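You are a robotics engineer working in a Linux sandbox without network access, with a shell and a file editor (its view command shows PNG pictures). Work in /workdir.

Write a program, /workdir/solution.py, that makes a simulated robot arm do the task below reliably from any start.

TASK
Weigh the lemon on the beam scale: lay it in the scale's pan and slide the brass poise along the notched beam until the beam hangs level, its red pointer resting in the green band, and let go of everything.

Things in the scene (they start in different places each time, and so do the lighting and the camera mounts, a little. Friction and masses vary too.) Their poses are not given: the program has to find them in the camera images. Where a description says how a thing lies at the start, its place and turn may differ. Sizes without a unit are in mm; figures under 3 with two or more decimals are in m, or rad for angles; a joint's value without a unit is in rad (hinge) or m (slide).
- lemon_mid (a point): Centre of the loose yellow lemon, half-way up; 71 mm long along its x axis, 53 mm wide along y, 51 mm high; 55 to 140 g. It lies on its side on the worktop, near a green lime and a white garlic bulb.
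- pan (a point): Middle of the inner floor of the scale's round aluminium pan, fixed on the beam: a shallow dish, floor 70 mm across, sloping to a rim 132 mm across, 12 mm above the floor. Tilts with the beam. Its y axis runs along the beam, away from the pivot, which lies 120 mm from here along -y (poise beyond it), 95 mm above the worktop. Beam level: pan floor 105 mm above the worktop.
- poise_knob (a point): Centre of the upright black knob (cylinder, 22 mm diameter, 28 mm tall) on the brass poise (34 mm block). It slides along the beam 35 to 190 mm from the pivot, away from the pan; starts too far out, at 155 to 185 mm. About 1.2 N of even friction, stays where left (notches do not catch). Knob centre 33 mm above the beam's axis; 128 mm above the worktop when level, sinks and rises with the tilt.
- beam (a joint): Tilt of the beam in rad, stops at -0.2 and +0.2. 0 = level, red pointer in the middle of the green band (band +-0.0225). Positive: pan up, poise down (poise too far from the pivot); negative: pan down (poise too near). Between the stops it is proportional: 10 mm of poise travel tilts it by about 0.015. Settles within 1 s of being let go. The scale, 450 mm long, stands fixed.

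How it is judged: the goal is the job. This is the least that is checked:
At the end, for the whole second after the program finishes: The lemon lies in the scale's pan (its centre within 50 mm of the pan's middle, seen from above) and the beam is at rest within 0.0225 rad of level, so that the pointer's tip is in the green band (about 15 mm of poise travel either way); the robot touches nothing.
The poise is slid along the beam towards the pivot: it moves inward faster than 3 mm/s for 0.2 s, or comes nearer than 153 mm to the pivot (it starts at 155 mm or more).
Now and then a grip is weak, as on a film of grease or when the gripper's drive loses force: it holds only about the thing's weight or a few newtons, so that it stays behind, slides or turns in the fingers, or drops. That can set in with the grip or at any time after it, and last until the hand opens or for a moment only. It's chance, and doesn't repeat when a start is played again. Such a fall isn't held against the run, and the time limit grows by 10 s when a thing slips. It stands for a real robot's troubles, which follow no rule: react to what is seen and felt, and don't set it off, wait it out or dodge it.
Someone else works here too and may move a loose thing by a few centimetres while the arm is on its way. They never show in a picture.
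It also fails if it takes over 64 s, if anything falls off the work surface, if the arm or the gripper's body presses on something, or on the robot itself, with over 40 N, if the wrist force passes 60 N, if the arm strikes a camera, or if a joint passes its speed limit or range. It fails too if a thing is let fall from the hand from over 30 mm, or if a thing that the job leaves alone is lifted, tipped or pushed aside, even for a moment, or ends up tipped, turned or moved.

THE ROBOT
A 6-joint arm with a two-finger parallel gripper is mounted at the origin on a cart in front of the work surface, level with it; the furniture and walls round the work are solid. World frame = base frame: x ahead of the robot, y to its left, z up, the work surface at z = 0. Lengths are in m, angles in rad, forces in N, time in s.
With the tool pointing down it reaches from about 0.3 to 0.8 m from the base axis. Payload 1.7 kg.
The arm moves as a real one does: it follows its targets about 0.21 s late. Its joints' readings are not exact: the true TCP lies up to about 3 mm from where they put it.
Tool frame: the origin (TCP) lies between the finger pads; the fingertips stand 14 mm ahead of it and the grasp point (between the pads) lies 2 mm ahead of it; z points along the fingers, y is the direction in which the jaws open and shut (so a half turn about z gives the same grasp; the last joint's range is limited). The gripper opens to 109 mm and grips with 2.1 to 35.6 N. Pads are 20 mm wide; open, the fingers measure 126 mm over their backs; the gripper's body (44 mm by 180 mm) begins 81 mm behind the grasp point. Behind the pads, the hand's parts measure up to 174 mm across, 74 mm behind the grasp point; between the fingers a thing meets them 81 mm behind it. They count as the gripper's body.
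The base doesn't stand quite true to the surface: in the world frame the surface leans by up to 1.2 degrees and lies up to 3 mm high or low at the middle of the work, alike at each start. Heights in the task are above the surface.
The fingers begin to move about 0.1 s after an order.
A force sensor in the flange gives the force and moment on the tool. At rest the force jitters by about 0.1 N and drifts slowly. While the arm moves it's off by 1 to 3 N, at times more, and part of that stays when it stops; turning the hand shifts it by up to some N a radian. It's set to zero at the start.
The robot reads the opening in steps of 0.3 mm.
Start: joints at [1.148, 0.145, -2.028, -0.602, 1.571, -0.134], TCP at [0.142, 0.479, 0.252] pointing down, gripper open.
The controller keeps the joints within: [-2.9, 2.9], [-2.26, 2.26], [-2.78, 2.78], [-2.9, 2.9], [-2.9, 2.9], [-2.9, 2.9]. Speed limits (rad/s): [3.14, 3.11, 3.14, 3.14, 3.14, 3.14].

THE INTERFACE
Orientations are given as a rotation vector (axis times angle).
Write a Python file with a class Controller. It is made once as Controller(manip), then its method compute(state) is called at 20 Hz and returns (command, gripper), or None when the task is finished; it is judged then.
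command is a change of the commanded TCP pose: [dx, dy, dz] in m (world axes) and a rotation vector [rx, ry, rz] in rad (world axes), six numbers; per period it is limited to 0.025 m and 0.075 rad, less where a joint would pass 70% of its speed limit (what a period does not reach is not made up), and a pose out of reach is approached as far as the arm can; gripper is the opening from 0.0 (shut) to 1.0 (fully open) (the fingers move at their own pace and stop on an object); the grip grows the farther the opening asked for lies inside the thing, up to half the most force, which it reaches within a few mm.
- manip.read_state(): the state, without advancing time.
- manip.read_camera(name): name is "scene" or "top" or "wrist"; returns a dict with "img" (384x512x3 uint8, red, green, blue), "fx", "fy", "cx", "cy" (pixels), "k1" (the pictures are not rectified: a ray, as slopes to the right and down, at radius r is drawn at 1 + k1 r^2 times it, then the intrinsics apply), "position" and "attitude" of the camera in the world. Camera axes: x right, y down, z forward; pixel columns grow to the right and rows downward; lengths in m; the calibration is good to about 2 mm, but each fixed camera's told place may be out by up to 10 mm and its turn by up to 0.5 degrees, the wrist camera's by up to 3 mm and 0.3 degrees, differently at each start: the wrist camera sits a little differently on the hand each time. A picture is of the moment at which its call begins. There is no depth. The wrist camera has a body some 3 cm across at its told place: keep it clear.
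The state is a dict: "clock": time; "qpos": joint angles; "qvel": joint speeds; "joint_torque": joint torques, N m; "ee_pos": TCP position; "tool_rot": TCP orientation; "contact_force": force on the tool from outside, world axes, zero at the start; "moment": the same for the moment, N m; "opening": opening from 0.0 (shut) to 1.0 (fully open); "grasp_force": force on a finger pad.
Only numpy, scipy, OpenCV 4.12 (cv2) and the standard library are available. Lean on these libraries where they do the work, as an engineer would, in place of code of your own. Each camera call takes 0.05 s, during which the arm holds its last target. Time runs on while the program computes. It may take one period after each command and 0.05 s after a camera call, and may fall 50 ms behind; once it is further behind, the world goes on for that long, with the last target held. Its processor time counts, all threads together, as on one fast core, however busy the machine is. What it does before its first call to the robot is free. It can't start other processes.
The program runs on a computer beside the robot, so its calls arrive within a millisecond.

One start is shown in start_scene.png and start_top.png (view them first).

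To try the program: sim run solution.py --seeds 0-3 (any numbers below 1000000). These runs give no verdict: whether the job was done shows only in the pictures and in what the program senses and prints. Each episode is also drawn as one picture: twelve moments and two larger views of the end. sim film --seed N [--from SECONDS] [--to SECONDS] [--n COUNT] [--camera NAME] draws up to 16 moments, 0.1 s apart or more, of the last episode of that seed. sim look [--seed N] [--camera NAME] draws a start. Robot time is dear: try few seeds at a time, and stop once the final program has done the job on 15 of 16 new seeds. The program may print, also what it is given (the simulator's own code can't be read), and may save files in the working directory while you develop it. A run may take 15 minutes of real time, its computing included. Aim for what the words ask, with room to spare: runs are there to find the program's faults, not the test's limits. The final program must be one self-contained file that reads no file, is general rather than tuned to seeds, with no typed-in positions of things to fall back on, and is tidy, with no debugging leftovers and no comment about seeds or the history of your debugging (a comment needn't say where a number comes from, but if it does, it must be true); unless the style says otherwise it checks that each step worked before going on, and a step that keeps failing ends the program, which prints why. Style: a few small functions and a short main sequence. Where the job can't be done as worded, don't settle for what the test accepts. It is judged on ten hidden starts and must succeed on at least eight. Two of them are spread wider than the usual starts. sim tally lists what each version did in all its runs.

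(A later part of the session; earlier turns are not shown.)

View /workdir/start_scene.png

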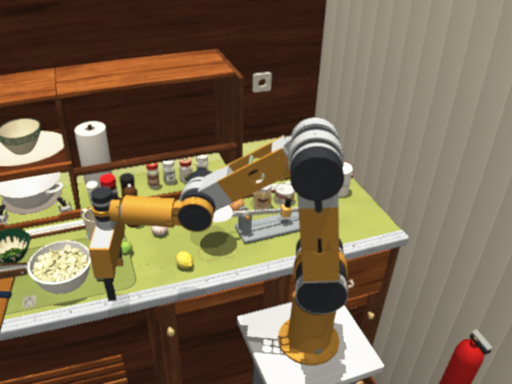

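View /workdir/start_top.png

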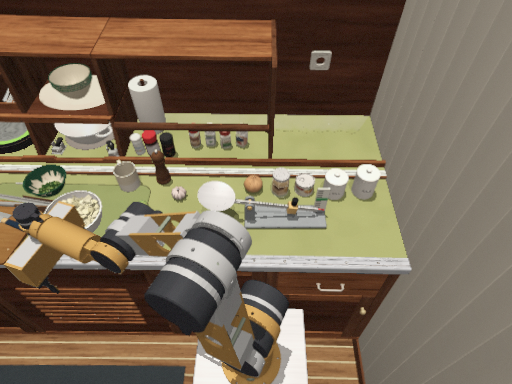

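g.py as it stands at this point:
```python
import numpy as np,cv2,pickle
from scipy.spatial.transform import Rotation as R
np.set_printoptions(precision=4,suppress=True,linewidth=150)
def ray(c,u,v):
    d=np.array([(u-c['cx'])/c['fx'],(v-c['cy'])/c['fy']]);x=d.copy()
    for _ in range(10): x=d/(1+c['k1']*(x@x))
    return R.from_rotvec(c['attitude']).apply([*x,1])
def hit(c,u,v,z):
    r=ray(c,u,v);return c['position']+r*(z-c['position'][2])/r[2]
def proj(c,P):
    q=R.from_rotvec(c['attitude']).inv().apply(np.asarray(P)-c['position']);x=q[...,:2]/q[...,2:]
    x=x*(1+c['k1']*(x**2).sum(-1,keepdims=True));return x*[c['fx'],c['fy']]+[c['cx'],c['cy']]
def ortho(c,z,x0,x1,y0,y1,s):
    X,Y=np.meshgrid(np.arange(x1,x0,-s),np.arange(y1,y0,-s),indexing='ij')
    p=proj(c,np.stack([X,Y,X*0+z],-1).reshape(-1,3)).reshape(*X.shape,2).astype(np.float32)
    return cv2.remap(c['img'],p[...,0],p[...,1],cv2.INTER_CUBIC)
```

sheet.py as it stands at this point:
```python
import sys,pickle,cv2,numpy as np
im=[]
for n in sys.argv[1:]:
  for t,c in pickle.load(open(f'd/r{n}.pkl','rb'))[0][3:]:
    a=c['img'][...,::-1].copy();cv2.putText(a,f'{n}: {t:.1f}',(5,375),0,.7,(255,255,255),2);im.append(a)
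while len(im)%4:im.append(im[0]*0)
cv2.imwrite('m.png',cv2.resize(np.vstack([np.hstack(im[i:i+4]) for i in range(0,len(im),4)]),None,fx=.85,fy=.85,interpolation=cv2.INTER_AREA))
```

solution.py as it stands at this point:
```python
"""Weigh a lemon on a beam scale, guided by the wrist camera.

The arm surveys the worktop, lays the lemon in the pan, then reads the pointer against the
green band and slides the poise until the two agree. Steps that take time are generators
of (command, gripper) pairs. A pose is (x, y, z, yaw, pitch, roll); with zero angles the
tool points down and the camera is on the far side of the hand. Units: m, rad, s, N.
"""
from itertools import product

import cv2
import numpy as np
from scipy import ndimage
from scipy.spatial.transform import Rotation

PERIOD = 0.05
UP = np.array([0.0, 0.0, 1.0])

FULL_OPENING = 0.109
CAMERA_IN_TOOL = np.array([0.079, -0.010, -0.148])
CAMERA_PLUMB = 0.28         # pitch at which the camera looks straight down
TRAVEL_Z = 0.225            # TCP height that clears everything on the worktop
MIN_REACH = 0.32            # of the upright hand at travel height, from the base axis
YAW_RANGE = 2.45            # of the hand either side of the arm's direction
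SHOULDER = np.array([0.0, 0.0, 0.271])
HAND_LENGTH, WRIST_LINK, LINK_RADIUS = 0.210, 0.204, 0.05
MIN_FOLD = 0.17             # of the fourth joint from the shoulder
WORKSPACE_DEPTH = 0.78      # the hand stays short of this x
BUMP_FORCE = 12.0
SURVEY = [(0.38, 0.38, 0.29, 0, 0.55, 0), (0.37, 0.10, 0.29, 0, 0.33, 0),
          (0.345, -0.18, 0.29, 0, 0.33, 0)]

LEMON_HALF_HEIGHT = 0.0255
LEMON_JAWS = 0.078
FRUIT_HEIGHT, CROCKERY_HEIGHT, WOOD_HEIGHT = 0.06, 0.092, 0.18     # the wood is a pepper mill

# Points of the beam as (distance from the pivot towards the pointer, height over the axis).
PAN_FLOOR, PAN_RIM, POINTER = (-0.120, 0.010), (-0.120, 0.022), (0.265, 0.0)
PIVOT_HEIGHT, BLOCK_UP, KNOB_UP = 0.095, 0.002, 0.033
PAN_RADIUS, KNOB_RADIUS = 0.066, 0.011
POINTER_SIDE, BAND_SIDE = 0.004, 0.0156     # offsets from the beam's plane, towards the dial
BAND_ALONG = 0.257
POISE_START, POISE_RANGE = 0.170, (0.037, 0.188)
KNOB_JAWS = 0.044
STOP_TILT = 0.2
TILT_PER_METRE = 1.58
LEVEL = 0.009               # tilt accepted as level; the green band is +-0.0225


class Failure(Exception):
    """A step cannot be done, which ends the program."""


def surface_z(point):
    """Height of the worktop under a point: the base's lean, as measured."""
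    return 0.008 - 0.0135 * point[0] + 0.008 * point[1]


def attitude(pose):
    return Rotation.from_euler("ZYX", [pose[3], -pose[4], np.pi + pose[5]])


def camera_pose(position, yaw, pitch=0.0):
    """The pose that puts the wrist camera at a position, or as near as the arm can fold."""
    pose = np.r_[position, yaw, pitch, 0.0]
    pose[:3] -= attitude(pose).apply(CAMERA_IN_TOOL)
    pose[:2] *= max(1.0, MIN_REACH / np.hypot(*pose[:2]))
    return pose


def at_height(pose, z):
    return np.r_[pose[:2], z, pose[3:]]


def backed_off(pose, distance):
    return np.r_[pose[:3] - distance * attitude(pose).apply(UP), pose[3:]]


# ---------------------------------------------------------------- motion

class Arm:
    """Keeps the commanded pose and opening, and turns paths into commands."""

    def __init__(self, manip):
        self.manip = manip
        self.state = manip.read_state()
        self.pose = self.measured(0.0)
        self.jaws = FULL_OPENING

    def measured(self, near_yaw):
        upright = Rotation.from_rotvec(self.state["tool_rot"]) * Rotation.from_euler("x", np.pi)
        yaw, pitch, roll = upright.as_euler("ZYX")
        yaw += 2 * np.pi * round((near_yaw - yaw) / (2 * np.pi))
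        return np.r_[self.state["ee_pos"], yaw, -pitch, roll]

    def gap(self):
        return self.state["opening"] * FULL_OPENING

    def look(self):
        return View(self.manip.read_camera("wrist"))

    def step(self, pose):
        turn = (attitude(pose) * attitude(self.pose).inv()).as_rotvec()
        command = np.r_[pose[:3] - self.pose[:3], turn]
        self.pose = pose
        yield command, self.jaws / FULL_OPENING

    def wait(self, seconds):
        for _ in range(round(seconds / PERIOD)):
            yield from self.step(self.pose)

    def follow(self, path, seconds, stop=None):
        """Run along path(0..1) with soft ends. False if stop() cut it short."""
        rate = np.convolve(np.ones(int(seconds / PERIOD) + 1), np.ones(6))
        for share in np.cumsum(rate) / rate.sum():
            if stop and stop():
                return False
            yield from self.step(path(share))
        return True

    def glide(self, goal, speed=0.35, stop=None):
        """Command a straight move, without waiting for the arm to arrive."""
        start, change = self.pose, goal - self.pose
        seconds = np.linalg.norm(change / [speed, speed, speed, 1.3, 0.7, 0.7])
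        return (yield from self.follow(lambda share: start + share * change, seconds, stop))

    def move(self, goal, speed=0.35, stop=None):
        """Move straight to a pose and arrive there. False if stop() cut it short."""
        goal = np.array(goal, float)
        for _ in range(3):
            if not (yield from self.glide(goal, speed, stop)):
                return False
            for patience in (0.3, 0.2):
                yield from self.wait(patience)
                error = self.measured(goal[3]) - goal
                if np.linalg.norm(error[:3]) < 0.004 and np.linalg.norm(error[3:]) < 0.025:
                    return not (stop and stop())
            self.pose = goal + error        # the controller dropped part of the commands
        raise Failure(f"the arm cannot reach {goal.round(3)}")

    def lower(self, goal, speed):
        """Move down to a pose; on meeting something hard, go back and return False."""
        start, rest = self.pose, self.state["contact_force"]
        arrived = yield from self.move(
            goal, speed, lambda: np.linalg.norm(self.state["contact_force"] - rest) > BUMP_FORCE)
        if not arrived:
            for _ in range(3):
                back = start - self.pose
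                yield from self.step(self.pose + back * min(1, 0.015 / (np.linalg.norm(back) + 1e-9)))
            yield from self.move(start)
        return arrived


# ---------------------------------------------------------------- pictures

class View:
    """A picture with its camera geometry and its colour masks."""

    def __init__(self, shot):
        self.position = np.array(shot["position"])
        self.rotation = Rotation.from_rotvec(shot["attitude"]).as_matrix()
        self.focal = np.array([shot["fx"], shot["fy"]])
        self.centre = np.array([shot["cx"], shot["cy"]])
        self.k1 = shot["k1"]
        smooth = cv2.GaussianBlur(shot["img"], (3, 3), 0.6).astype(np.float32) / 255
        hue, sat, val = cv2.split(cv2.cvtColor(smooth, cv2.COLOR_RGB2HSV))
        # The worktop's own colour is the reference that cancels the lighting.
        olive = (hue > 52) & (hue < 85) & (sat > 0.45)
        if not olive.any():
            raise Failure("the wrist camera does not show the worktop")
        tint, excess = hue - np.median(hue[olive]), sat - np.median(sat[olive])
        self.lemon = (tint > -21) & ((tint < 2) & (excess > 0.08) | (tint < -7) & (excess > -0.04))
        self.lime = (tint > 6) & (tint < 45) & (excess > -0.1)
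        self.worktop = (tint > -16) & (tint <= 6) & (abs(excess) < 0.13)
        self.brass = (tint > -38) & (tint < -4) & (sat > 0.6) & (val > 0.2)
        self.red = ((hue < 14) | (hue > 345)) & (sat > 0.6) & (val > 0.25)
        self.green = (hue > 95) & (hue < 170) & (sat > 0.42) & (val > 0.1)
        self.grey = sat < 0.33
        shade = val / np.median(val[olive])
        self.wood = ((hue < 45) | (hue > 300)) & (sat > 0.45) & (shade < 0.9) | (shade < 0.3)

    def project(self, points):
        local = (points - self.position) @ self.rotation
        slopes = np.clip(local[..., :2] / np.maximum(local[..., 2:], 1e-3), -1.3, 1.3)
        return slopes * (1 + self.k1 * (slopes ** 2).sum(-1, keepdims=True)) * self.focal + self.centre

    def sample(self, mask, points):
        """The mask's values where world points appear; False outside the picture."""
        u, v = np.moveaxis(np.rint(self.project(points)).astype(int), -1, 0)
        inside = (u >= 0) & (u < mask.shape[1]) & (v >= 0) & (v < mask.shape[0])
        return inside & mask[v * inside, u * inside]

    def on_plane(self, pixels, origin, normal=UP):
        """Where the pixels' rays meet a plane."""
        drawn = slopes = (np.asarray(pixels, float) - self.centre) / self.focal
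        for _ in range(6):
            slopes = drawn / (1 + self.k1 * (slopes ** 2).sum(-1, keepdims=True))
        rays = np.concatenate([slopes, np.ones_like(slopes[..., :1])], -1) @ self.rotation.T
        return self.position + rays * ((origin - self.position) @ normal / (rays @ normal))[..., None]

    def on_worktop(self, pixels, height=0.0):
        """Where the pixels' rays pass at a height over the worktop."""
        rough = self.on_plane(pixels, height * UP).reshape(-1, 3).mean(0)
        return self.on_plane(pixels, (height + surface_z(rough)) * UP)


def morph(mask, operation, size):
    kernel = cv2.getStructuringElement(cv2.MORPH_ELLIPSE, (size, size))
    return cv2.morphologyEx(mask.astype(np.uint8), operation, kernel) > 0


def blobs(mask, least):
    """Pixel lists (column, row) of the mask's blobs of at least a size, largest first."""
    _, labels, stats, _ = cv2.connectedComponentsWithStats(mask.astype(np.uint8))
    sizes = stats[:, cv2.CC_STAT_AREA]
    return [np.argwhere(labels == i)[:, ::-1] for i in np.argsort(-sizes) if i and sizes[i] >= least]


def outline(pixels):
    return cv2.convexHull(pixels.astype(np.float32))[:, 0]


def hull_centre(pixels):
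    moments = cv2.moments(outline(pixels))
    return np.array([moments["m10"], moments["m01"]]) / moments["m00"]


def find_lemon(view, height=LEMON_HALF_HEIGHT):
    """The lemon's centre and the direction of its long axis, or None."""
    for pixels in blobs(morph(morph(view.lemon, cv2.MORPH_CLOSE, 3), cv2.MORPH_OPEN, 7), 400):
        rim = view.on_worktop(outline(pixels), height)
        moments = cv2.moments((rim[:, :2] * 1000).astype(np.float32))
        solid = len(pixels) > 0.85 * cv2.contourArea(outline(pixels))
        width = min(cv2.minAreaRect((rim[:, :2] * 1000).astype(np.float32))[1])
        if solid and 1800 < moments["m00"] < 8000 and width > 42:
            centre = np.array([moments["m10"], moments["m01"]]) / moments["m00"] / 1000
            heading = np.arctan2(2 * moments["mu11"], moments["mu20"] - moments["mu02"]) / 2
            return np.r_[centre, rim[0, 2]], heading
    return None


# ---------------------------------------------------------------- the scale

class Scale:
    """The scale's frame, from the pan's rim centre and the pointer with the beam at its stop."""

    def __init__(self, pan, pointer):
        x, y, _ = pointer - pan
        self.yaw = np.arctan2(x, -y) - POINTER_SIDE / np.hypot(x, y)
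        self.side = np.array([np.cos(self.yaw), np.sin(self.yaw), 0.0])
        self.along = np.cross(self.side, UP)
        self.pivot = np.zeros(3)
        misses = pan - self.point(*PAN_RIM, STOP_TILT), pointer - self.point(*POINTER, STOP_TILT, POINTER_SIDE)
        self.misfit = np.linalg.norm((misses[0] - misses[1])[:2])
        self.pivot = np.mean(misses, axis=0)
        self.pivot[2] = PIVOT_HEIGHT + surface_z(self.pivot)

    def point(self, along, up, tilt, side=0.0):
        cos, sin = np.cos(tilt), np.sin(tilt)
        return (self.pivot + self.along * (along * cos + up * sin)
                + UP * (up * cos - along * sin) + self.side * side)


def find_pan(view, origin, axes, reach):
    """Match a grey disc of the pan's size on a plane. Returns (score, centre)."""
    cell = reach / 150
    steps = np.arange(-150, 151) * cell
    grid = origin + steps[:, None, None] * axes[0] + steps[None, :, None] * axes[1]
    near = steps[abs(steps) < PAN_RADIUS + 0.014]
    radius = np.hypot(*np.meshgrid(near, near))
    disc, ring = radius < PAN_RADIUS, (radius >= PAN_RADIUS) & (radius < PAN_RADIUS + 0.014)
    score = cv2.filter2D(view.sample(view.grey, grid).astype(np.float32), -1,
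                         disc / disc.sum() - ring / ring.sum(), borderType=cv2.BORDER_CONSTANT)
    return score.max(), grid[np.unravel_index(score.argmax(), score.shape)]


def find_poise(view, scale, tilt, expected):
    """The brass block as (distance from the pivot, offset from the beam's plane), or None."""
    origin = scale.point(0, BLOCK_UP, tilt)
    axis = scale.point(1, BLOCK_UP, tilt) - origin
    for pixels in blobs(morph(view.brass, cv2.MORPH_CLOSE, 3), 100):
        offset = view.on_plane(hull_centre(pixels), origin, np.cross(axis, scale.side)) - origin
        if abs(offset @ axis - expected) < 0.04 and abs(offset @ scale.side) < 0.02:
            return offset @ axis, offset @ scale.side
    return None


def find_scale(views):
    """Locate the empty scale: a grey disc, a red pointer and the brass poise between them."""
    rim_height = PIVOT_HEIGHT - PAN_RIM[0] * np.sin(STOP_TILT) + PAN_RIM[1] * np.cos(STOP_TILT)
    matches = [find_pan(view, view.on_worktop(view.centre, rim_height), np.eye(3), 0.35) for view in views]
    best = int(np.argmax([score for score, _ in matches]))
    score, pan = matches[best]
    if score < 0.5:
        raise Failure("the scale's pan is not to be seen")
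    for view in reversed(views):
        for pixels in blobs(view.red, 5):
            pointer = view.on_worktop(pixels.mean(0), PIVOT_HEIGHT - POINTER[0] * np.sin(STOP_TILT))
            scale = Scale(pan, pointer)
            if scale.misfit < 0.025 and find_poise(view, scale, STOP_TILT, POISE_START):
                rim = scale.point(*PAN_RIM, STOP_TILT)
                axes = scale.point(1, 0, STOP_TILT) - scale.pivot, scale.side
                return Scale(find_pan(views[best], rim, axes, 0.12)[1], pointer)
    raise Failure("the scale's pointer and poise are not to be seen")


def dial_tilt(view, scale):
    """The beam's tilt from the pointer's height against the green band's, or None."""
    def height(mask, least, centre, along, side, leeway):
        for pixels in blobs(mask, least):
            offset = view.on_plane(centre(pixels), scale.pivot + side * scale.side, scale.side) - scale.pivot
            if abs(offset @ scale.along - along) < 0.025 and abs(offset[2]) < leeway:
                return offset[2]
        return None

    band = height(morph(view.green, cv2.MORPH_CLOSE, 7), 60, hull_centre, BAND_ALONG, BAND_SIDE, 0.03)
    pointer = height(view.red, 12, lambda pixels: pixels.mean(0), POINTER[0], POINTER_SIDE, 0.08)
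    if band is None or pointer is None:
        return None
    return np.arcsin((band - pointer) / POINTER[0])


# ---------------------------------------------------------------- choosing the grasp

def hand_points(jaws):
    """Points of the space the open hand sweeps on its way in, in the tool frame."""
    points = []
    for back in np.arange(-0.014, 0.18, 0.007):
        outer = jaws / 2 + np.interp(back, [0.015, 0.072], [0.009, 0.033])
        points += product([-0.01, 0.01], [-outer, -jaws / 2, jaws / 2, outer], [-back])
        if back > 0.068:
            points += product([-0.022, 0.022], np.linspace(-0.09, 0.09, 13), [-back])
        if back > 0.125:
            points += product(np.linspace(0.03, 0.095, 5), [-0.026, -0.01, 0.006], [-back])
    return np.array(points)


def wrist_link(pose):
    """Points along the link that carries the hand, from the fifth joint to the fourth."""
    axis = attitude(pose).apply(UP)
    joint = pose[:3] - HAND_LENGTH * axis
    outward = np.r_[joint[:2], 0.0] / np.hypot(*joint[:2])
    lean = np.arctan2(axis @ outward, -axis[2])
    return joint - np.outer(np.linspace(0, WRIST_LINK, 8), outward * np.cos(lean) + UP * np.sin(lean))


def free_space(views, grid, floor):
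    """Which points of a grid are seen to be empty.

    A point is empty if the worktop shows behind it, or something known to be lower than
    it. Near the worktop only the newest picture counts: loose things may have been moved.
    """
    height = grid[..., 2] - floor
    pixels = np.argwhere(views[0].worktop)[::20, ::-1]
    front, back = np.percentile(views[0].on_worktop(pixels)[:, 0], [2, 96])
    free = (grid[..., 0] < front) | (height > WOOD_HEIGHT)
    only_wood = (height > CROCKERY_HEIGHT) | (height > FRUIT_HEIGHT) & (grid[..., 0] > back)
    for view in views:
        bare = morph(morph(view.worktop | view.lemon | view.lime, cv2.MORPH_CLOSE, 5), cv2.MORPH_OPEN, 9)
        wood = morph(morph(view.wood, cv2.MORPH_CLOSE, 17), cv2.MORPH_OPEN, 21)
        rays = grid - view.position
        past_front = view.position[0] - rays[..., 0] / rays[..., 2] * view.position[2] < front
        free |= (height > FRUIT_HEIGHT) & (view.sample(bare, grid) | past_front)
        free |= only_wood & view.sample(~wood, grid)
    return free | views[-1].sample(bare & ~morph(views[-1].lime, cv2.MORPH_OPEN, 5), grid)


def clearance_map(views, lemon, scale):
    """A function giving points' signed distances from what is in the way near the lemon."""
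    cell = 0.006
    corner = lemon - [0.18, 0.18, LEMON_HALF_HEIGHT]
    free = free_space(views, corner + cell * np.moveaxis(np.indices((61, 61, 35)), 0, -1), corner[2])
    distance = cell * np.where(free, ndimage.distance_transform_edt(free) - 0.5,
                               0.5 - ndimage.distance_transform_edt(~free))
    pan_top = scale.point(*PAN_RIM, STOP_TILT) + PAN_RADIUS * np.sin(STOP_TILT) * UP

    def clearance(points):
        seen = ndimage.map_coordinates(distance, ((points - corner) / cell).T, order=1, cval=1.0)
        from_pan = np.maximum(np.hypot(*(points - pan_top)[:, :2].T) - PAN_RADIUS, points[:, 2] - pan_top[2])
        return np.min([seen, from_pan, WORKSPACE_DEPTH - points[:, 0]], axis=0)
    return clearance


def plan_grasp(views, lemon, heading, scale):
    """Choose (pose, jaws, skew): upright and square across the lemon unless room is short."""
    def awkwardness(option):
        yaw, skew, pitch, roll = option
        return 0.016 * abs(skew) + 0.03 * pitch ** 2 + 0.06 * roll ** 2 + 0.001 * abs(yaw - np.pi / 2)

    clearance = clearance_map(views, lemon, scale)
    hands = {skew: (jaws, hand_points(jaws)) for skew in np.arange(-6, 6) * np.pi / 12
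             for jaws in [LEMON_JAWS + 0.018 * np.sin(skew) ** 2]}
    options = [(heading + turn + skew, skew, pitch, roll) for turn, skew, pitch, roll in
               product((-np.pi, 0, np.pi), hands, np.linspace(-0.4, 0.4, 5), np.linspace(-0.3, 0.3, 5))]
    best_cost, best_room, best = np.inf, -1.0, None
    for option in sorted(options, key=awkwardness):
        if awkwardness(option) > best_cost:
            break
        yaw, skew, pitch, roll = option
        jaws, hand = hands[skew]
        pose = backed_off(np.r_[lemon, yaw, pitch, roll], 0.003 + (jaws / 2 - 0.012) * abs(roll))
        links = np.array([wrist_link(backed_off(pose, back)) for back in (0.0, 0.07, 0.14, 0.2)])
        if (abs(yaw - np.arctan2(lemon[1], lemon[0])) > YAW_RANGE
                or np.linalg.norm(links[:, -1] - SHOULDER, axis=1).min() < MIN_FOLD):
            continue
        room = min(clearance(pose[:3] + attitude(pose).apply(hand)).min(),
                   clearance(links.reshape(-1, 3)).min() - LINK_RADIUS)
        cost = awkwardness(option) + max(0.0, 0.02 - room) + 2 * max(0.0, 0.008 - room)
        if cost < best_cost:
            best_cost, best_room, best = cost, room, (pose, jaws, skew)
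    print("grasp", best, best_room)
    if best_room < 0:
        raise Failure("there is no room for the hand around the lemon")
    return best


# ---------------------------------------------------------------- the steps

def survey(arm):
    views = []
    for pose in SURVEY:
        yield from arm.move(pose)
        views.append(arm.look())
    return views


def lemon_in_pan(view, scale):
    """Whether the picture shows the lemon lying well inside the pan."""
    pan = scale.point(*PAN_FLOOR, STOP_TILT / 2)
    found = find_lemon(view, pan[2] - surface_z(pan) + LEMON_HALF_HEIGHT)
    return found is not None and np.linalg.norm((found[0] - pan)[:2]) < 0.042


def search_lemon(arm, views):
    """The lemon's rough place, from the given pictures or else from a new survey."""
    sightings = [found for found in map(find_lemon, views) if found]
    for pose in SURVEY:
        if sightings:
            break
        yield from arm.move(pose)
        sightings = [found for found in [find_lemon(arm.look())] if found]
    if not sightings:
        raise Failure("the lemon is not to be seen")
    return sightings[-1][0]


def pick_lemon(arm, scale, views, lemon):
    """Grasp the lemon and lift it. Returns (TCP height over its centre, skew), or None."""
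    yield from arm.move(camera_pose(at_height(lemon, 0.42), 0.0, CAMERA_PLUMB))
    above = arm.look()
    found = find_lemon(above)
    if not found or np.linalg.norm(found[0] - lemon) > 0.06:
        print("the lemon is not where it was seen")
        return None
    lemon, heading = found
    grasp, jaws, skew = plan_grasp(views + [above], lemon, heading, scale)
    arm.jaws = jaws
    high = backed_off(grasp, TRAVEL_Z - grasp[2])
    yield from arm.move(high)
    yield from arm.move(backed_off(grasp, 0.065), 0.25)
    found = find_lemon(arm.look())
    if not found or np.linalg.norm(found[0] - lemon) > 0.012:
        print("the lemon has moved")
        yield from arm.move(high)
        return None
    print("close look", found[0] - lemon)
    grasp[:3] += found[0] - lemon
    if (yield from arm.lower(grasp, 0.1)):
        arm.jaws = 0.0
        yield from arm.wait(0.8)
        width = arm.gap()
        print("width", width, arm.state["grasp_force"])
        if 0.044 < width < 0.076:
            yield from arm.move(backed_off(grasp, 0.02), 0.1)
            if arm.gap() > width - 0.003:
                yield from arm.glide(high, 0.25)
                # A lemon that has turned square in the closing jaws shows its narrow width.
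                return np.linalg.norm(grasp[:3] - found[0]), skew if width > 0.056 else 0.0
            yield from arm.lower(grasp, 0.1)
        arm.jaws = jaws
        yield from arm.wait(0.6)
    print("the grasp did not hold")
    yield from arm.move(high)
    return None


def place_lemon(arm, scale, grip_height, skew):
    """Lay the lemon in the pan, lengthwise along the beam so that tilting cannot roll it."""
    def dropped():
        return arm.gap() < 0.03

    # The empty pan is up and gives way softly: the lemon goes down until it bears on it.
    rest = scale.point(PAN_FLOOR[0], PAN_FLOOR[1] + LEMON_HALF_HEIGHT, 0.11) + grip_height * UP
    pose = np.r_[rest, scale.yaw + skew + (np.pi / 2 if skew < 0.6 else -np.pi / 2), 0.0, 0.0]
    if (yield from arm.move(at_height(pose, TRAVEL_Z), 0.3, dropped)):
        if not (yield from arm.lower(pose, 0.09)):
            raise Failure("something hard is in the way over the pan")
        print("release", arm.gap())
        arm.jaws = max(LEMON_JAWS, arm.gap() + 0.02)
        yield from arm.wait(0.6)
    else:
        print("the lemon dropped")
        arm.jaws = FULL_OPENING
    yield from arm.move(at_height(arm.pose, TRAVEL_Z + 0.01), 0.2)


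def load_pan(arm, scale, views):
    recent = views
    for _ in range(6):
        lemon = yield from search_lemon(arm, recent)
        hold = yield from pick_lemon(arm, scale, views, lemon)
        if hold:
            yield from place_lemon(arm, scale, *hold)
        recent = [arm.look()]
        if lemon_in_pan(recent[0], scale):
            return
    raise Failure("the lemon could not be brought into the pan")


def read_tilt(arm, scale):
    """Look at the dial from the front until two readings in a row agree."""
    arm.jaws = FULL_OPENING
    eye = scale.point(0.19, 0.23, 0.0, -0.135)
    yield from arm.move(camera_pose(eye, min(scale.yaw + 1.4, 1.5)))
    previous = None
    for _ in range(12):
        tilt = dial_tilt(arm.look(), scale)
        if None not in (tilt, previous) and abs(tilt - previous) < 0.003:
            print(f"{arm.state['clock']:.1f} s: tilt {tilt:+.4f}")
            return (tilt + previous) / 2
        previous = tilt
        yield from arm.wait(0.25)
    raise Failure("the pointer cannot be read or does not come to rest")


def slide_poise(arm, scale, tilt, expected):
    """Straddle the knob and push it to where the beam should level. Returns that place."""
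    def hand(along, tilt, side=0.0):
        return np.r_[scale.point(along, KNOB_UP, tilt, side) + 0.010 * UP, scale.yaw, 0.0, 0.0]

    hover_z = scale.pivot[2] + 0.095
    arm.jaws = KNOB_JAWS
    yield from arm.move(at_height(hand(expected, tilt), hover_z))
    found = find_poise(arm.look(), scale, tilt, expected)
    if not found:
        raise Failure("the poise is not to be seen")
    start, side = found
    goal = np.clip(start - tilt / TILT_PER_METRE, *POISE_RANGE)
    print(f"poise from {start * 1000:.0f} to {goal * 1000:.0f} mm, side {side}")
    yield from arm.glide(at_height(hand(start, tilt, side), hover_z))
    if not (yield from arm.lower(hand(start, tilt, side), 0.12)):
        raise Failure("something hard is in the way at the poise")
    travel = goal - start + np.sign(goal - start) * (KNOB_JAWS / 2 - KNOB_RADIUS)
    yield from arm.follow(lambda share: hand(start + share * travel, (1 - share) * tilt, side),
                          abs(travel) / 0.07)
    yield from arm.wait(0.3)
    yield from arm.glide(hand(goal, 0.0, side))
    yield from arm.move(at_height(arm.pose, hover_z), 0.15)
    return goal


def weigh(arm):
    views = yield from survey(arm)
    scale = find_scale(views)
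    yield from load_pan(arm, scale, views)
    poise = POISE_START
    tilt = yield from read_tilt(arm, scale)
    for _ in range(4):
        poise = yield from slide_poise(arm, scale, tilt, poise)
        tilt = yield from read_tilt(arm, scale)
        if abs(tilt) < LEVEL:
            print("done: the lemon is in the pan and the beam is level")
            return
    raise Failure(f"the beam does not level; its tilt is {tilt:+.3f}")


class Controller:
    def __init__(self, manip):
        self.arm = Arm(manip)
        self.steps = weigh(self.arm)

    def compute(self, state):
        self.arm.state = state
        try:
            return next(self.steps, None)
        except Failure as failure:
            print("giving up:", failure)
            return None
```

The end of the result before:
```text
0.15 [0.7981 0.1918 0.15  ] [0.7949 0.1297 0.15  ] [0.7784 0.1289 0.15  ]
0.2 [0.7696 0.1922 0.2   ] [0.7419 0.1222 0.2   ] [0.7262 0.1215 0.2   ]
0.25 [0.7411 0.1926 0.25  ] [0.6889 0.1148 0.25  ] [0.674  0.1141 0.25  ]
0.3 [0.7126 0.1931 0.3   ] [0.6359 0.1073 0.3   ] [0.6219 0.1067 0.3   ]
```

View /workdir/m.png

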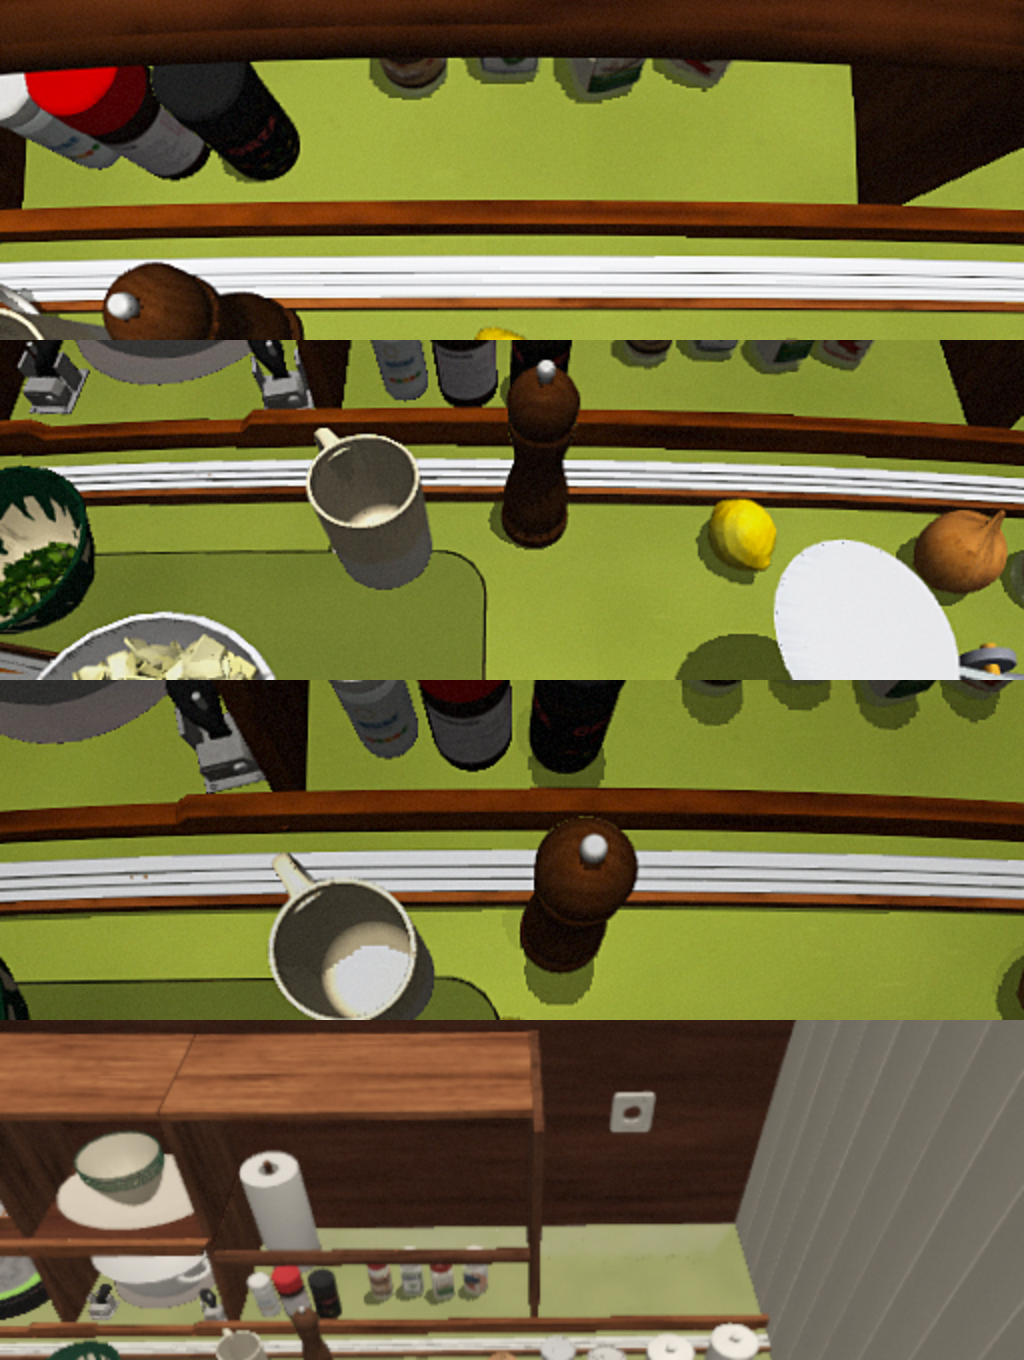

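```bash
cd /workdir; python3 - <<'E'
s=open('solution.py').read()
a=s.index("    def lower(self");b=s.index("# ---------------------------------------------------------------- pictures")
s=s[:a]+'''    def lower(self, goal, speed, stop=lambda: False):
        """Move down to a pose. On a bump or on stop(), draw back a little and return False."""
        rest = self.state["contact_force"]

        def halt():
            return stop() or np.linalg.norm(self.state["contact_force"] - rest) > BUMP_FORCE

        if (yield from self.move(goal, speed, halt)):
            return True
        retreat = backed_off(self.measured(goal[3]), 0.004)
        yield from self.step((self.pose + retreat) / 2)
        yield from self.step(retreat)
        return False

    def grip(self, jaws, seconds):
        self.jaws = jaws
        yield from self.wait(seconds)


'''+s[b:]
a=s.index("def search_lemon");b=s.index("def read_tilt")
s=s[:a]+'''def look_down_on_lemon(arm, views):
    """A picture from right above where the given pictures, or new ones, show the lemon."""
    sightings = [found for found in map(find_lemon, views) if found]
    for pose in SURVEY:
        if not sightings:
            yield from arm.move(pose)
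            sightings = [found for found in [find_lemon(arm.look())] if found]
    if not sightings:
        raise Failure("the lemon is not to be seen")
    yield from arm.move(camera_pose(at_height(sightings[-1][0], 0.42), 0.0, CAMERA_PLUMB))
    return arm.look()


def lift_lemon(arm, grasp, high, jaws):
    """Close on the lemon and lift it; if the grip is weak, set it down again and let go."""
    yield from arm.grip(0.0, 0.8)
    width = arm.gap()

    def slipping():
        return arm.gap() < width - 0.004 or arm.state["grasp_force"] < FIRM_GRIP

    if 0.044 < width < 0.076 and not slipping():
        if ((yield from arm.move(backed_off(grasp, 0.02), 0.1, slipping))
                and (yield from arm.glide(high, 0.25, slipping))):
            return True
        if not arm.empty():
            yield from arm.lower(backed_off(grasp, 0.012), 0.15, arm.empty)
    print("the grip on the lemon did not hold")
    yield from arm.grip(jaws, 0.5)
    return False


def pick_lemon(arm, scale, views):
    """Pick up the lemon that the last picture looks down on.

    Returns the TCP's height over its centre and its skew in the jaws, or None.
    """
    found = find_lemon(views[-1])
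    if not found or np.linalg.norm((found[0] - views[-1].position)[:2]) > 0.06:
        print("the lemon is not where it was seen")
        return None
    lemon, heading = found
    grasp, jaws, skew = plan_grasp(views, lemon, heading, scale)
    high = backed_off(grasp, TRAVEL_Z - grasp[2])
    arm.jaws = jaws
    yield from arm.move(high)
    yield from arm.move(backed_off(grasp, 0.065), 0.25)
    found = find_lemon(arm.look())
    if found and np.linalg.norm(found[0] - lemon) < 0.012:
        grasp[:3] += found[0] - lemon
        if not (yield from arm.lower(grasp, 0.1)):
            print("the hand bumped into something")
        elif (yield from lift_lemon(arm, grasp, high, jaws)):
            # A lemon that turned square as the jaws closed shows its narrow width.
            return np.linalg.norm(grasp[:3] - found[0]), skew if arm.gap() > 0.056 else 0.0
    else:
        print("the lemon has moved")
    yield from arm.move(high, 0.25)
    return None


def place_lemon(arm, scale, grip_height, skew):
    """Lay the lemon in the pan, lengthwise along the beam so that tilting does not roll it."""
    # The empty pan is up and gives way softly: the lemon goes down until it bears on it.
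    rest = scale.point(PAN_FLOOR[0], PAN_FLOOR[1] + LEMON_HALF_HEIGHT, 0.11) + grip_height * UP
    pose = np.r_[rest, scale.yaw + skew + (np.pi / 2 if skew < 0.6 else -np.pi / 2), 0.0, 0.0]
    if (yield from arm.move(at_height(pose, TRAVEL_Z), 0.3, arm.empty)):
        if not (yield from arm.lower(pose, 0.09, arm.empty)) and not arm.empty():
            raise Failure("something hard is in the way over the pan")
    if arm.empty():
        print("the lemon dropped")
    yield from arm.grip(max(LEMON_JAWS, arm.gap() + 0.02), 0.6)
    yield from arm.move(at_height(arm.pose, TRAVEL_Z + 0.01), 0.2)


def load_pan(arm, scale, views):
    recent = views
    for _ in range(6):
        above = yield from look_down_on_lemon(arm, recent)
        if lemon_in_pan(above, scale):
            return
        hold = yield from pick_lemon(arm, scale, views + [above])
        if hold:
            yield from place_lemon(arm, scale, *hold)
        recent = [arm.look()]
        if lemon_in_pan(recent[0], scale):
            return
    raise Failure("the lemon could not be brought into the pan")


'''+s[b:]
s=s.replace('''    def look(self):''','''    def empty(self):
        """Whether jaws that were closed on the lemon have lost it."""
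        return self.gap() < 0.035

    def look(self):''')
s=s.replace("BUMP_FORCE = 12.0\n","BUMP_FORCE = 12.0\nFIRM_GRIP = 8.0\n")
s=s.replace('''    print("grasp", best, best_room)\n''','')
s=s.replace('''        raise Failure("there is no room for the hand around the lemon")\n''','''        raise Failure("there is no room for the hand around the lemon")\n    print(f"grasping the lemon with {best_room * 1000:.0f} mm of room for the hand")\n''')
s=s.replace('''print(f"{arm.state['clock']:.1f} s: tilt {tilt:+.4f}")''','''print(f"the beam's tilt is {tilt:+.4f} rad")''')
s=s.replace('''print(f"poise from {start * 1000:.0f} to {goal * 1000:.0f} mm, side {side}")''','''print(f"sliding the poise from {start * 1000:.0f} to {goal * 1000:.0f} mm")''')
s=s.replace("TILT_PER_METRE = 1.58","TILT_PER_METRE = 1.63       # of poise travel")
open('solution.py','w').write(s)
E
cat solution.py hook.py > dev.py; sim run dev.py --seeds 100-105
```

```text
seed 100: ran (29.98 s, 0.08 s of it while the program computed)
  peaks (forces smoothed over 0.04 s; joint_speed as a share of its limit): {'wrist_N': 2.28, 'joint_speed': 0.46}
  printed:
    grasping the lemon with 34 mm of room for the hand
    the beam's tilt is +0.1233 rad
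    sliding the poise from 180 to 104 mm
    the beam's tilt is +0.0004 rad
    done: the lemon is in the pan and the beam is level
    log 13
seed 101: ran (29.55 s)
  peaks (forces smoothed over 0.04 s; joint_speed as a share of its limit): {'wrist_N': 3.67, 'joint_speed': 0.46}
  printed:
    grasping the lemon with 23 mm of room for the hand
    the beam's tilt is +0.1068 rad
    sliding the poise from 161 to 96 mm
    the beam's tilt is +0.0006 rad
    done: the lemon is in the pan and the beam is level
    log 10
seed 102: ran (29.64 s, 0.09 s of it while the program computed)
  peaks (forces smoothed over 0.04 s; joint_speed as a share of its limit): {'wrist_N': 2.15, 'joint_speed': 0.46}; upsets: ['lemon was moved 26 mm at 6.5 s']
  printed:
    grasping the lemon with 28 mm of room for the hand
    the beam's tilt is +0.0995 rad
    sliding the poise from 173 to 112 mm
    the beam's tilt is -0.0005 rad
    done: the lemon is in the pan and the beam is level
    log 11
seed 103: ran (30.73 s, 0.08 s of it while the program computed)
  peaks (forces smoothed over 0.04 s; joint_speed as a share of its limit): {'wrist_N': 8.68, 'joint_speed': 0.46}; upsets: ['lemon was moved 18 mm at 6.4 s']
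  printed:
    grasping the lemon with 21 mm of room for the hand
    the beam's tilt is +0.1168 rad
    sliding the poise from 179 to 108 mm
    the beam's tilt is +0.0028 rad
    done: the lemon is in the pan and the beam is level
    log 12
seed 104: ran (30.23 s, 0.08 s of it while the program computed)
  peaks (forces smoothed over 0.04 s; joint_speed as a share of its limit): {'wrist_N': 4.67, 'joint_speed': 0.48}
  printed:
    grasping the lemon with 21 mm of room for the hand
    the beam's tilt is +0.0910 rad
    sliding the poise from 163 to 108 mm
    the beam's tilt is -0.0015 rad
    done: the lemon is in the pan and the beam is level
    log 14
seed 105: ran (35.09 s, 0.24 s of it while the program computed)
  peaks (forces smoothed over 0.04 s; joint_speed as a share of its limit): {'wrist_N': 3.52, 'joint_speed': 0.47}; upsets: ['lemon was moved 29 mm at 8.3 s']
  printed:
    grasping the lemon with 38 mm of room for the hand
    the lemon has moved
    grasping the lemon with 18 mm of room for the hand
    the beam's tilt is +0.0837 rad
    sliding the poise from 165 to 114 mm
    the beam's tilt is +0.0033 rad
    done: the lemon is in the pan and the beam is level
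    log 15
seed 100 drawn, picture: /workdir/pics/film_24_100.png
seed 101 drawn, picture: /workdir/pics/film_24_101.png
seed 102 drawn, picture: /workdir/pics/film_24_102.png
seed 103 drawn, picture: /workdir/pics/film_24_103.png
seed 104 drawn, picture: /workdir/pics/film_24_104.png
seed 105 drawn, picture: /workdir/pics/film_24_105.png
6 run
```

```bash
cd /workdir; python3 - <<'E'
import pickle,numpy as np
np.set_printoptions(precision=3,suppress=True,linewidth=170)
for n in(12,14):
  S,L=pickle.load(open(f'd/r{n}.pkl','rb'))
  F=np.array([l[0]['contact_force'] for l in L]);d=np.linalg.norm(F[3:]-F[:-3],axis=1)
  for k in np.argsort(-d)[:6]+3:print(n,round(L[k][0]['clock'],2),F[k]-F[k-3],L[k][0]['ee_pos'],round(L[k][0]['opening'],2))
E
```

View /workdir/pics/film_24_103.png

```text
12 12.78 [  2.389   1.971 -10.341] [0.404 0.224 0.039] 0.46
12 12.73 [ 3.37   1.664 -9.72 ] [0.406 0.224 0.038] 0.46
12 12.68 [ 2.827  1.511 -7.354] [0.407 0.224 0.038] 0.46
12 19.73 [ 2.459  2.795 -3.375] [ 0.41  -0.23   0.214] 1.0
12 12.53 [-2.098 -0.82   4.072] [0.407 0.224 0.038] 0.46
12 12.43 [-1.731 -0.297  4.248] [0.407 0.224 0.038] 0.46
14 11.98 [ 1.227  1.133 -6.166] [0.491 0.425 0.037] 0.47
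14 11.93 [ 1.869  1.499 -5.476] [0.491 0.425 0.035] 0.47
14 11.88 [ 1.029  0.973 -5.71 ] [0.491 0.425 0.034] 0.47
14 27.73 [ 3.818  1.382 -2.106] [ 0.376 -0.273  0.186] 1.0
14 4.2 [-3.764 -0.157  2.432] [0.363 0.008 0.291] 1.0
14 27.43 [ 1.904 -3.849 -0.503] [ 0.414 -0.238  0.189] 1.0
```

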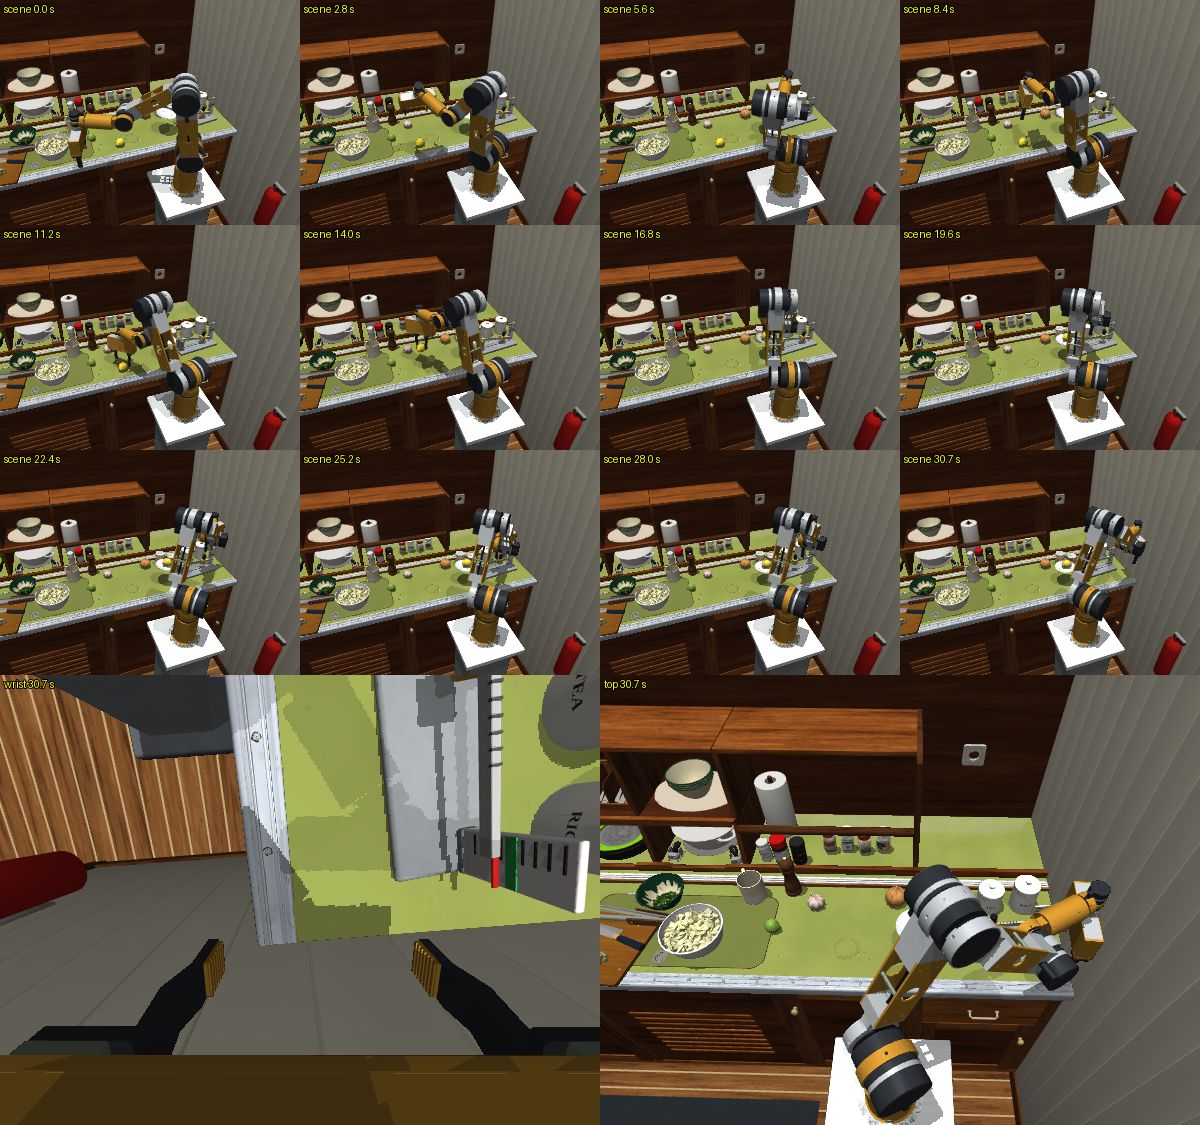

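```bash
cd /workdir; python3 - <<'E'
from g import *
S,L=pickle.load(open('d/r12.pkl','rb'));c=S[-1][1];st,o=pickle.load(open('d/p0.pkl','rb'))
print(L[-1][0]['ee_pos'])
for z in(-.8,-.85,-.9,-.95):print(z,hit(c,100,160,z),hit(c,195,153,z),hit(o['top'],360,325,z),hit(o['top'],380,375,z))
E
cat solution.py hook.py > dev2.py; cat >> dev2.py <<'E'
_find=find_scale;G={}
def find_scale(v): G['s']=_find(v);return G['s']
_weigh=weigh
def weigh(arm):
    yield from _weigh(arm)
    sc=G['s']
    for roll,back,up in((.3,.19,.17),(.5,.21,.10),(.65,.215,.06)):
        p=np.r_[sc.point(.2,up,0,-back),sc.yaw+1.45,0,-roll];p[:3]-=attitude(p).apply(CAMERA_IN_TOOL)
        if p[2]<.06: p[2]=.06
        if np.linalg.norm(wrist_link(p)[-1]-SHOULDER)<.18:break
        yield from arm.move(p,.12);v=arm.look();print('low view',v.position-sc.point(.257,0,0),dial_tilt(v,sc))
E
python3 -c "
from solution import *
print(attitude([0,0,0,1.57,0,-.5]).apply(UP))"; sim run dev2.py --seeds 17; python3 sheet.py 16
```

```text
[ 0.3513 -0.4703  0.1785]
-0.8 [-0.2731 -0.5452 -0.8   ] [ 0.1088 -0.5471 -0.8   ] [ 0.292 -0.512 -0.8  ] [ 0.0654 -0.5633 -0.8   ]
-0.85 [-0.3006 -0.552  -0.85  ] [ 0.0983 -0.5541 -0.85  ] [ 0.3063 -0.5247 -0.85  ] [ 0.0739 -0.5772 -0.85  ]
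-0.9 [-0.3281 -0.5589 -0.9   ] [ 0.0877 -0.561  -0.9   ] [ 0.3206 -0.5373 -0.9   ] [ 0.0824 -0.5911 -0.9   ]
-0.95 [-0.3556 -0.5657 -0.95  ] [ 0.0772 -0.568  -0.95  ] [ 0.3349 -0.5499 -0.95  ] [ 0.0909 -0.6051 -0.95  ]
[ 4.79425387e-01 -3.81779362e-04 -8.77582562e-01]
seed 17: ran (33.02 s, 0.07 s of it while the program computed)
  peaks (forces smoothed over 0.04 s; joint_speed as a share of its limit): {'wrist_N': 4.52, 'joint_speed': 0.45}
  printed:
    grasping the lemon with 25 mm of room for the hand
    the beam's tilt is +0.1223 rad
    sliding the poise from 158 to 83 mm
    the beam's tilt is +0.0016 rad
    done: the lemon is in the pan and the beam is level
    low view [-0.1869  0.0638  0.1717] 0.004816526300024483
    low view [-0.208   0.0663  0.1008] 0.01081297770888529
    low view [-0.2127  0.0655  0.0777] 0.012806795475489366
    log 16
seed 17 drawn, picture: /workdir/pics/film_25_17.png
1 run
```

```bash
cd /workdir; python3 - <<'E'
import pickle
from solution import *
S,L=pickle.load(open('d/r16.pkl','rb'));sc=find_scale([View(c) for t,c in S[:3]]);im=[];R_=[];B_=[]
for t,c in S[-4:]:
  v=View(c);u,w=v.project(sc.point(.257,0,0));a=cv2.resize(c['img'][...,::-1],None,fx=6,fy=6,interpolation=cv2.INTER_CUBIC)
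  im.append(cv2.getRectSubPix(a,(420,560),(6*u,6*w)))
  near=lambda m:min(blobs(m,12),key=lambda b:np.linalg.norm(b.mean(0)-[u,w]))
  r=near(v.red);b=near(morph(v.green,cv2.MORPH_CLOSE,7));R_.append((v,r.mean(0)));B_.append((v,hull_centre(b)))
def tri(obs):
    A=0;b=0
    for v,p in obs:
        r=v.on_plane(p,np.zeros(3))-v.position;r/=np.linalg.norm(r);M=np.eye(3)-np.outer(r,r);A=A+M;b=b+M@v.position
    X=np.linalg.solve(A,b);print(np.array([sc.along,sc.side,UP])@(X-sc.pivot)*1000,[round(np.linalg.norm(v.project(X)-p),1) for v,p in obs])
tri(R_);tri(B_)
cv2.imwrite('m.png',np.hstack(im))
E
```

View /workdir/m.png

```text
[258.87553882   2.73584437  -4.09215395] [np.float64(0.3), np.float64(0.1), np.float64(0.2), np.float64(0.1)]
[ 2.53794798e+02  1.15053339e+01 -2.64553672e-02] [np.float64(1.6), np.float64(0.8), np.float64(1.0), np.float64(1.5)]
```

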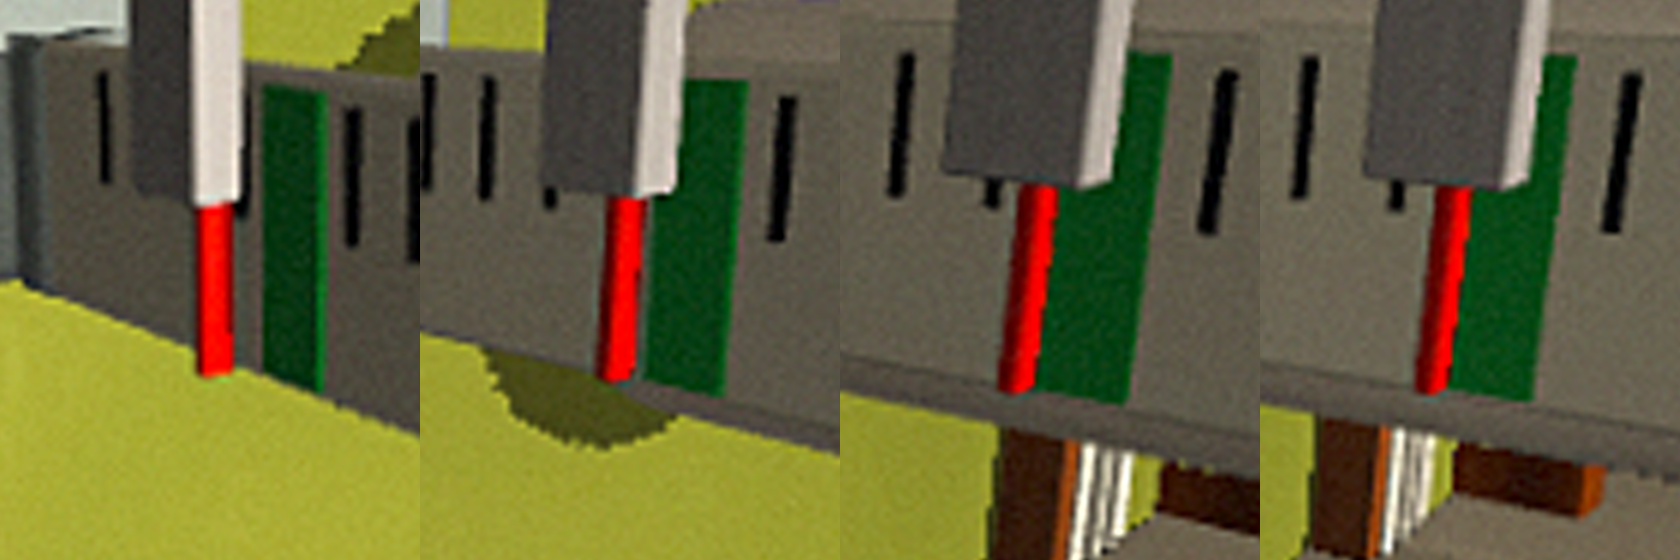

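```bash
cd /workdir; python3 - <<'E'
import pickle
from solution import *
np.set_printoptions(precision=1,suppress=True)
S,L=pickle.load(open('d/r16.pkl','rb'));sc=find_scale([View(c) for t,c in S[:3]]);V=[View(c) for t,c in S[-4:]]
def px(i,x,y):
  u,w=V[i].project(sc.point(.257,0,0));return (np.array([6*u+x-420*i-209.5,6*w+y-279.5])+.5)/6-.5
def tri(n,pts):
    obs=[(V[i],px(i,*p)) for i,p in enumerate(pts)];A=0;b=0
    for v,p in obs:
        r=v.on_plane(p,np.zeros(3))-v.position;r/=np.linalg.norm(r);M=np.eye(3)-np.outer(r,r);A=A+M;b=b+M@v.position
    X=np.linalg.solve(A,b);print(n,np.array([sc.along,sc.side,UP])@(X-sc.pivot)*1000,np.array([np.linalg.norm(v.project(X)-p) for v,p in obs]))
tri('tip',[(215,375),(616,379),(1016,390),(1431,392)])
tri('top outer',[(318,391),(721,397),(1127,403),(1532,402)])
tri('top inner',[(320,92),(746,82),(1171,56),(1577,57)])
tri('bottom outer',[(264,368),(646,380)])
for i,p in((0,(264,368)),(1,(646,380)),(0,(264,86))):print(np.array([sc.along,sc.side,UP])@(V[i].on_plane(px(i,*p),sc.pivot+.014*sc.side,sc.side)-sc.pivot)*1000)
E
```

```text
tip [271.5   2.7  -4. ] [0.2 0.3 0.3 0.3]
top outer [273.8  12.7   4. ] [0.1 0.1 0.4 0.3]
top inner [232.8  12.8   4. ] [0.2 0.2 0.2 0.2]
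bottom outer [273.6  12.2  -7.7] [0.4 0.4]
[274.3  14.  -10.7]
[274.6  14.   -9.3]
[233.3  14.  -10.4]
```

```bash
cd /workdir; python3 - <<'E'
s=open('solution.py').read()
s=s.replace("0.004, 0.0156 ","0.004, 0.0148 ")
s=s.replace("WORKSPACE_DEPTH = 0.78      # the hand stays short of this x\n","MAX_X, MIN_Y = 0.78, -0.44  # workspace limits, clear of the shelves and of the wall\n").replace("WORKSPACE_DEPTH","MAX_X")
s=s.replace('''    pose[:2] *= max(1.0, MIN_REACH / np.hypot(*pose[:2]))
''','''    pose[:2] *= max(1.0, MIN_REACH / np.hypot(*pose[:2]))
    pose[1] = max(pose[1], MIN_Y)
''').replace("or as near as the arm can fold.","or as near as the workspace allows.")
s=s.replace('''    arm.jaws = FULL_OPENING
    eye =''','''    arm.jaws = KNOB_JAWS
    eye =''')
open('solution.py','w').write(s)
E
for k in "0.9 201" "2.6 202" "3.5 203"; do set -- $k; cat solution.py hook.py > dev3.py; cat >> dev3.py <<E
_D=Controller
class Controller(_D):
    t0=None
    def compute(s,st):
        r=super().compute(st)
        if s.t0 is None and s.arm.jaws==0: s.t0=st['clock']+$1
        if r and s.t0 and s.t0<=st['clock']<s.t0+(.35 if $1>1 else .9):
            if st['clock']<s.t0+.05:print('injected at',st['clock'],st['ee_pos'])
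            if s.arm.jaws==0: return r[0],.52
        return r
E
sim run dev3.py --seeds $2; done
```

```text
seed 201: ran (37.96 s, 0.06 s of it while the program computed)
  peaks (forces smoothed over 0.04 s; joint_speed as a share of its limit): {'wrist_N': 2.21, 'joint_speed': 0.45}
  printed:
    grasping the lemon with 27 mm of room for the hand
    injected at 11.4083 [0.495 0.303 0.033]
    injected at 11.4583 [0.495  0.3029 0.033 ]
    the grip on the lemon did not hold
    grasping the lemon with 23 mm of room for the hand
    the beam's tilt is +0.1228 rad
    sliding the poise from 172 to 97 mm
    the beam's tilt is -0.0019 rad
    done: the lemon is in the pan and the beam is level
    log 17
seed 201 drawn, picture: /workdir/pics/film_26_201.png
1 run
seed 202: ran (40.59 s, 0.19 s of it while the program computed)
  peaks (forces smoothed over 0.04 s; joint_speed as a share of its limit): {'wrist_N': 4.83, 'joint_speed': 0.48}
  printed:
    grasping the lemon with 20 mm of room for the hand
    injected at 13.725 [0.5096 0.3478 0.2066]
    the lemon dropped
    grasping the lemon with 22 mm of room for the hand
    the beam's tilt is +0.1265 rad
    sliding the poise from 163 to 85 mm
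    the beam's tilt is -0.0008 rad
    done: the lemon is in the pan and the beam is level
    log 18
seed 202 drawn, picture: /workdir/pics/film_27_202.png
1 run
seed 203: ran (38.81 s, 0.46 s of it while the program computed)
  peaks (forces smoothed over 0.04 s; joint_speed as a share of its limit): {'wrist_N': 2.1, 'joint_speed': 0.47}; upsets: ['lemon was moved 23 mm at 9.9 s']
  printed:
    grasping the lemon with 22 mm of room for the hand
    the lemon has moved
    grasping the lemon with 17 mm of room for the hand
    injected at 21.8583 [0.4857 0.363  0.2183]
    the beam's tilt is +0.0840 rad
    sliding the poise from 163 to 111 mm
    the beam's tilt is -0.0002 rad
    done: the lemon is in the pan and the beam is level
    log 19
seed 203 drawn, picture: /workdir/pics/film_28_203.png
1 run
```

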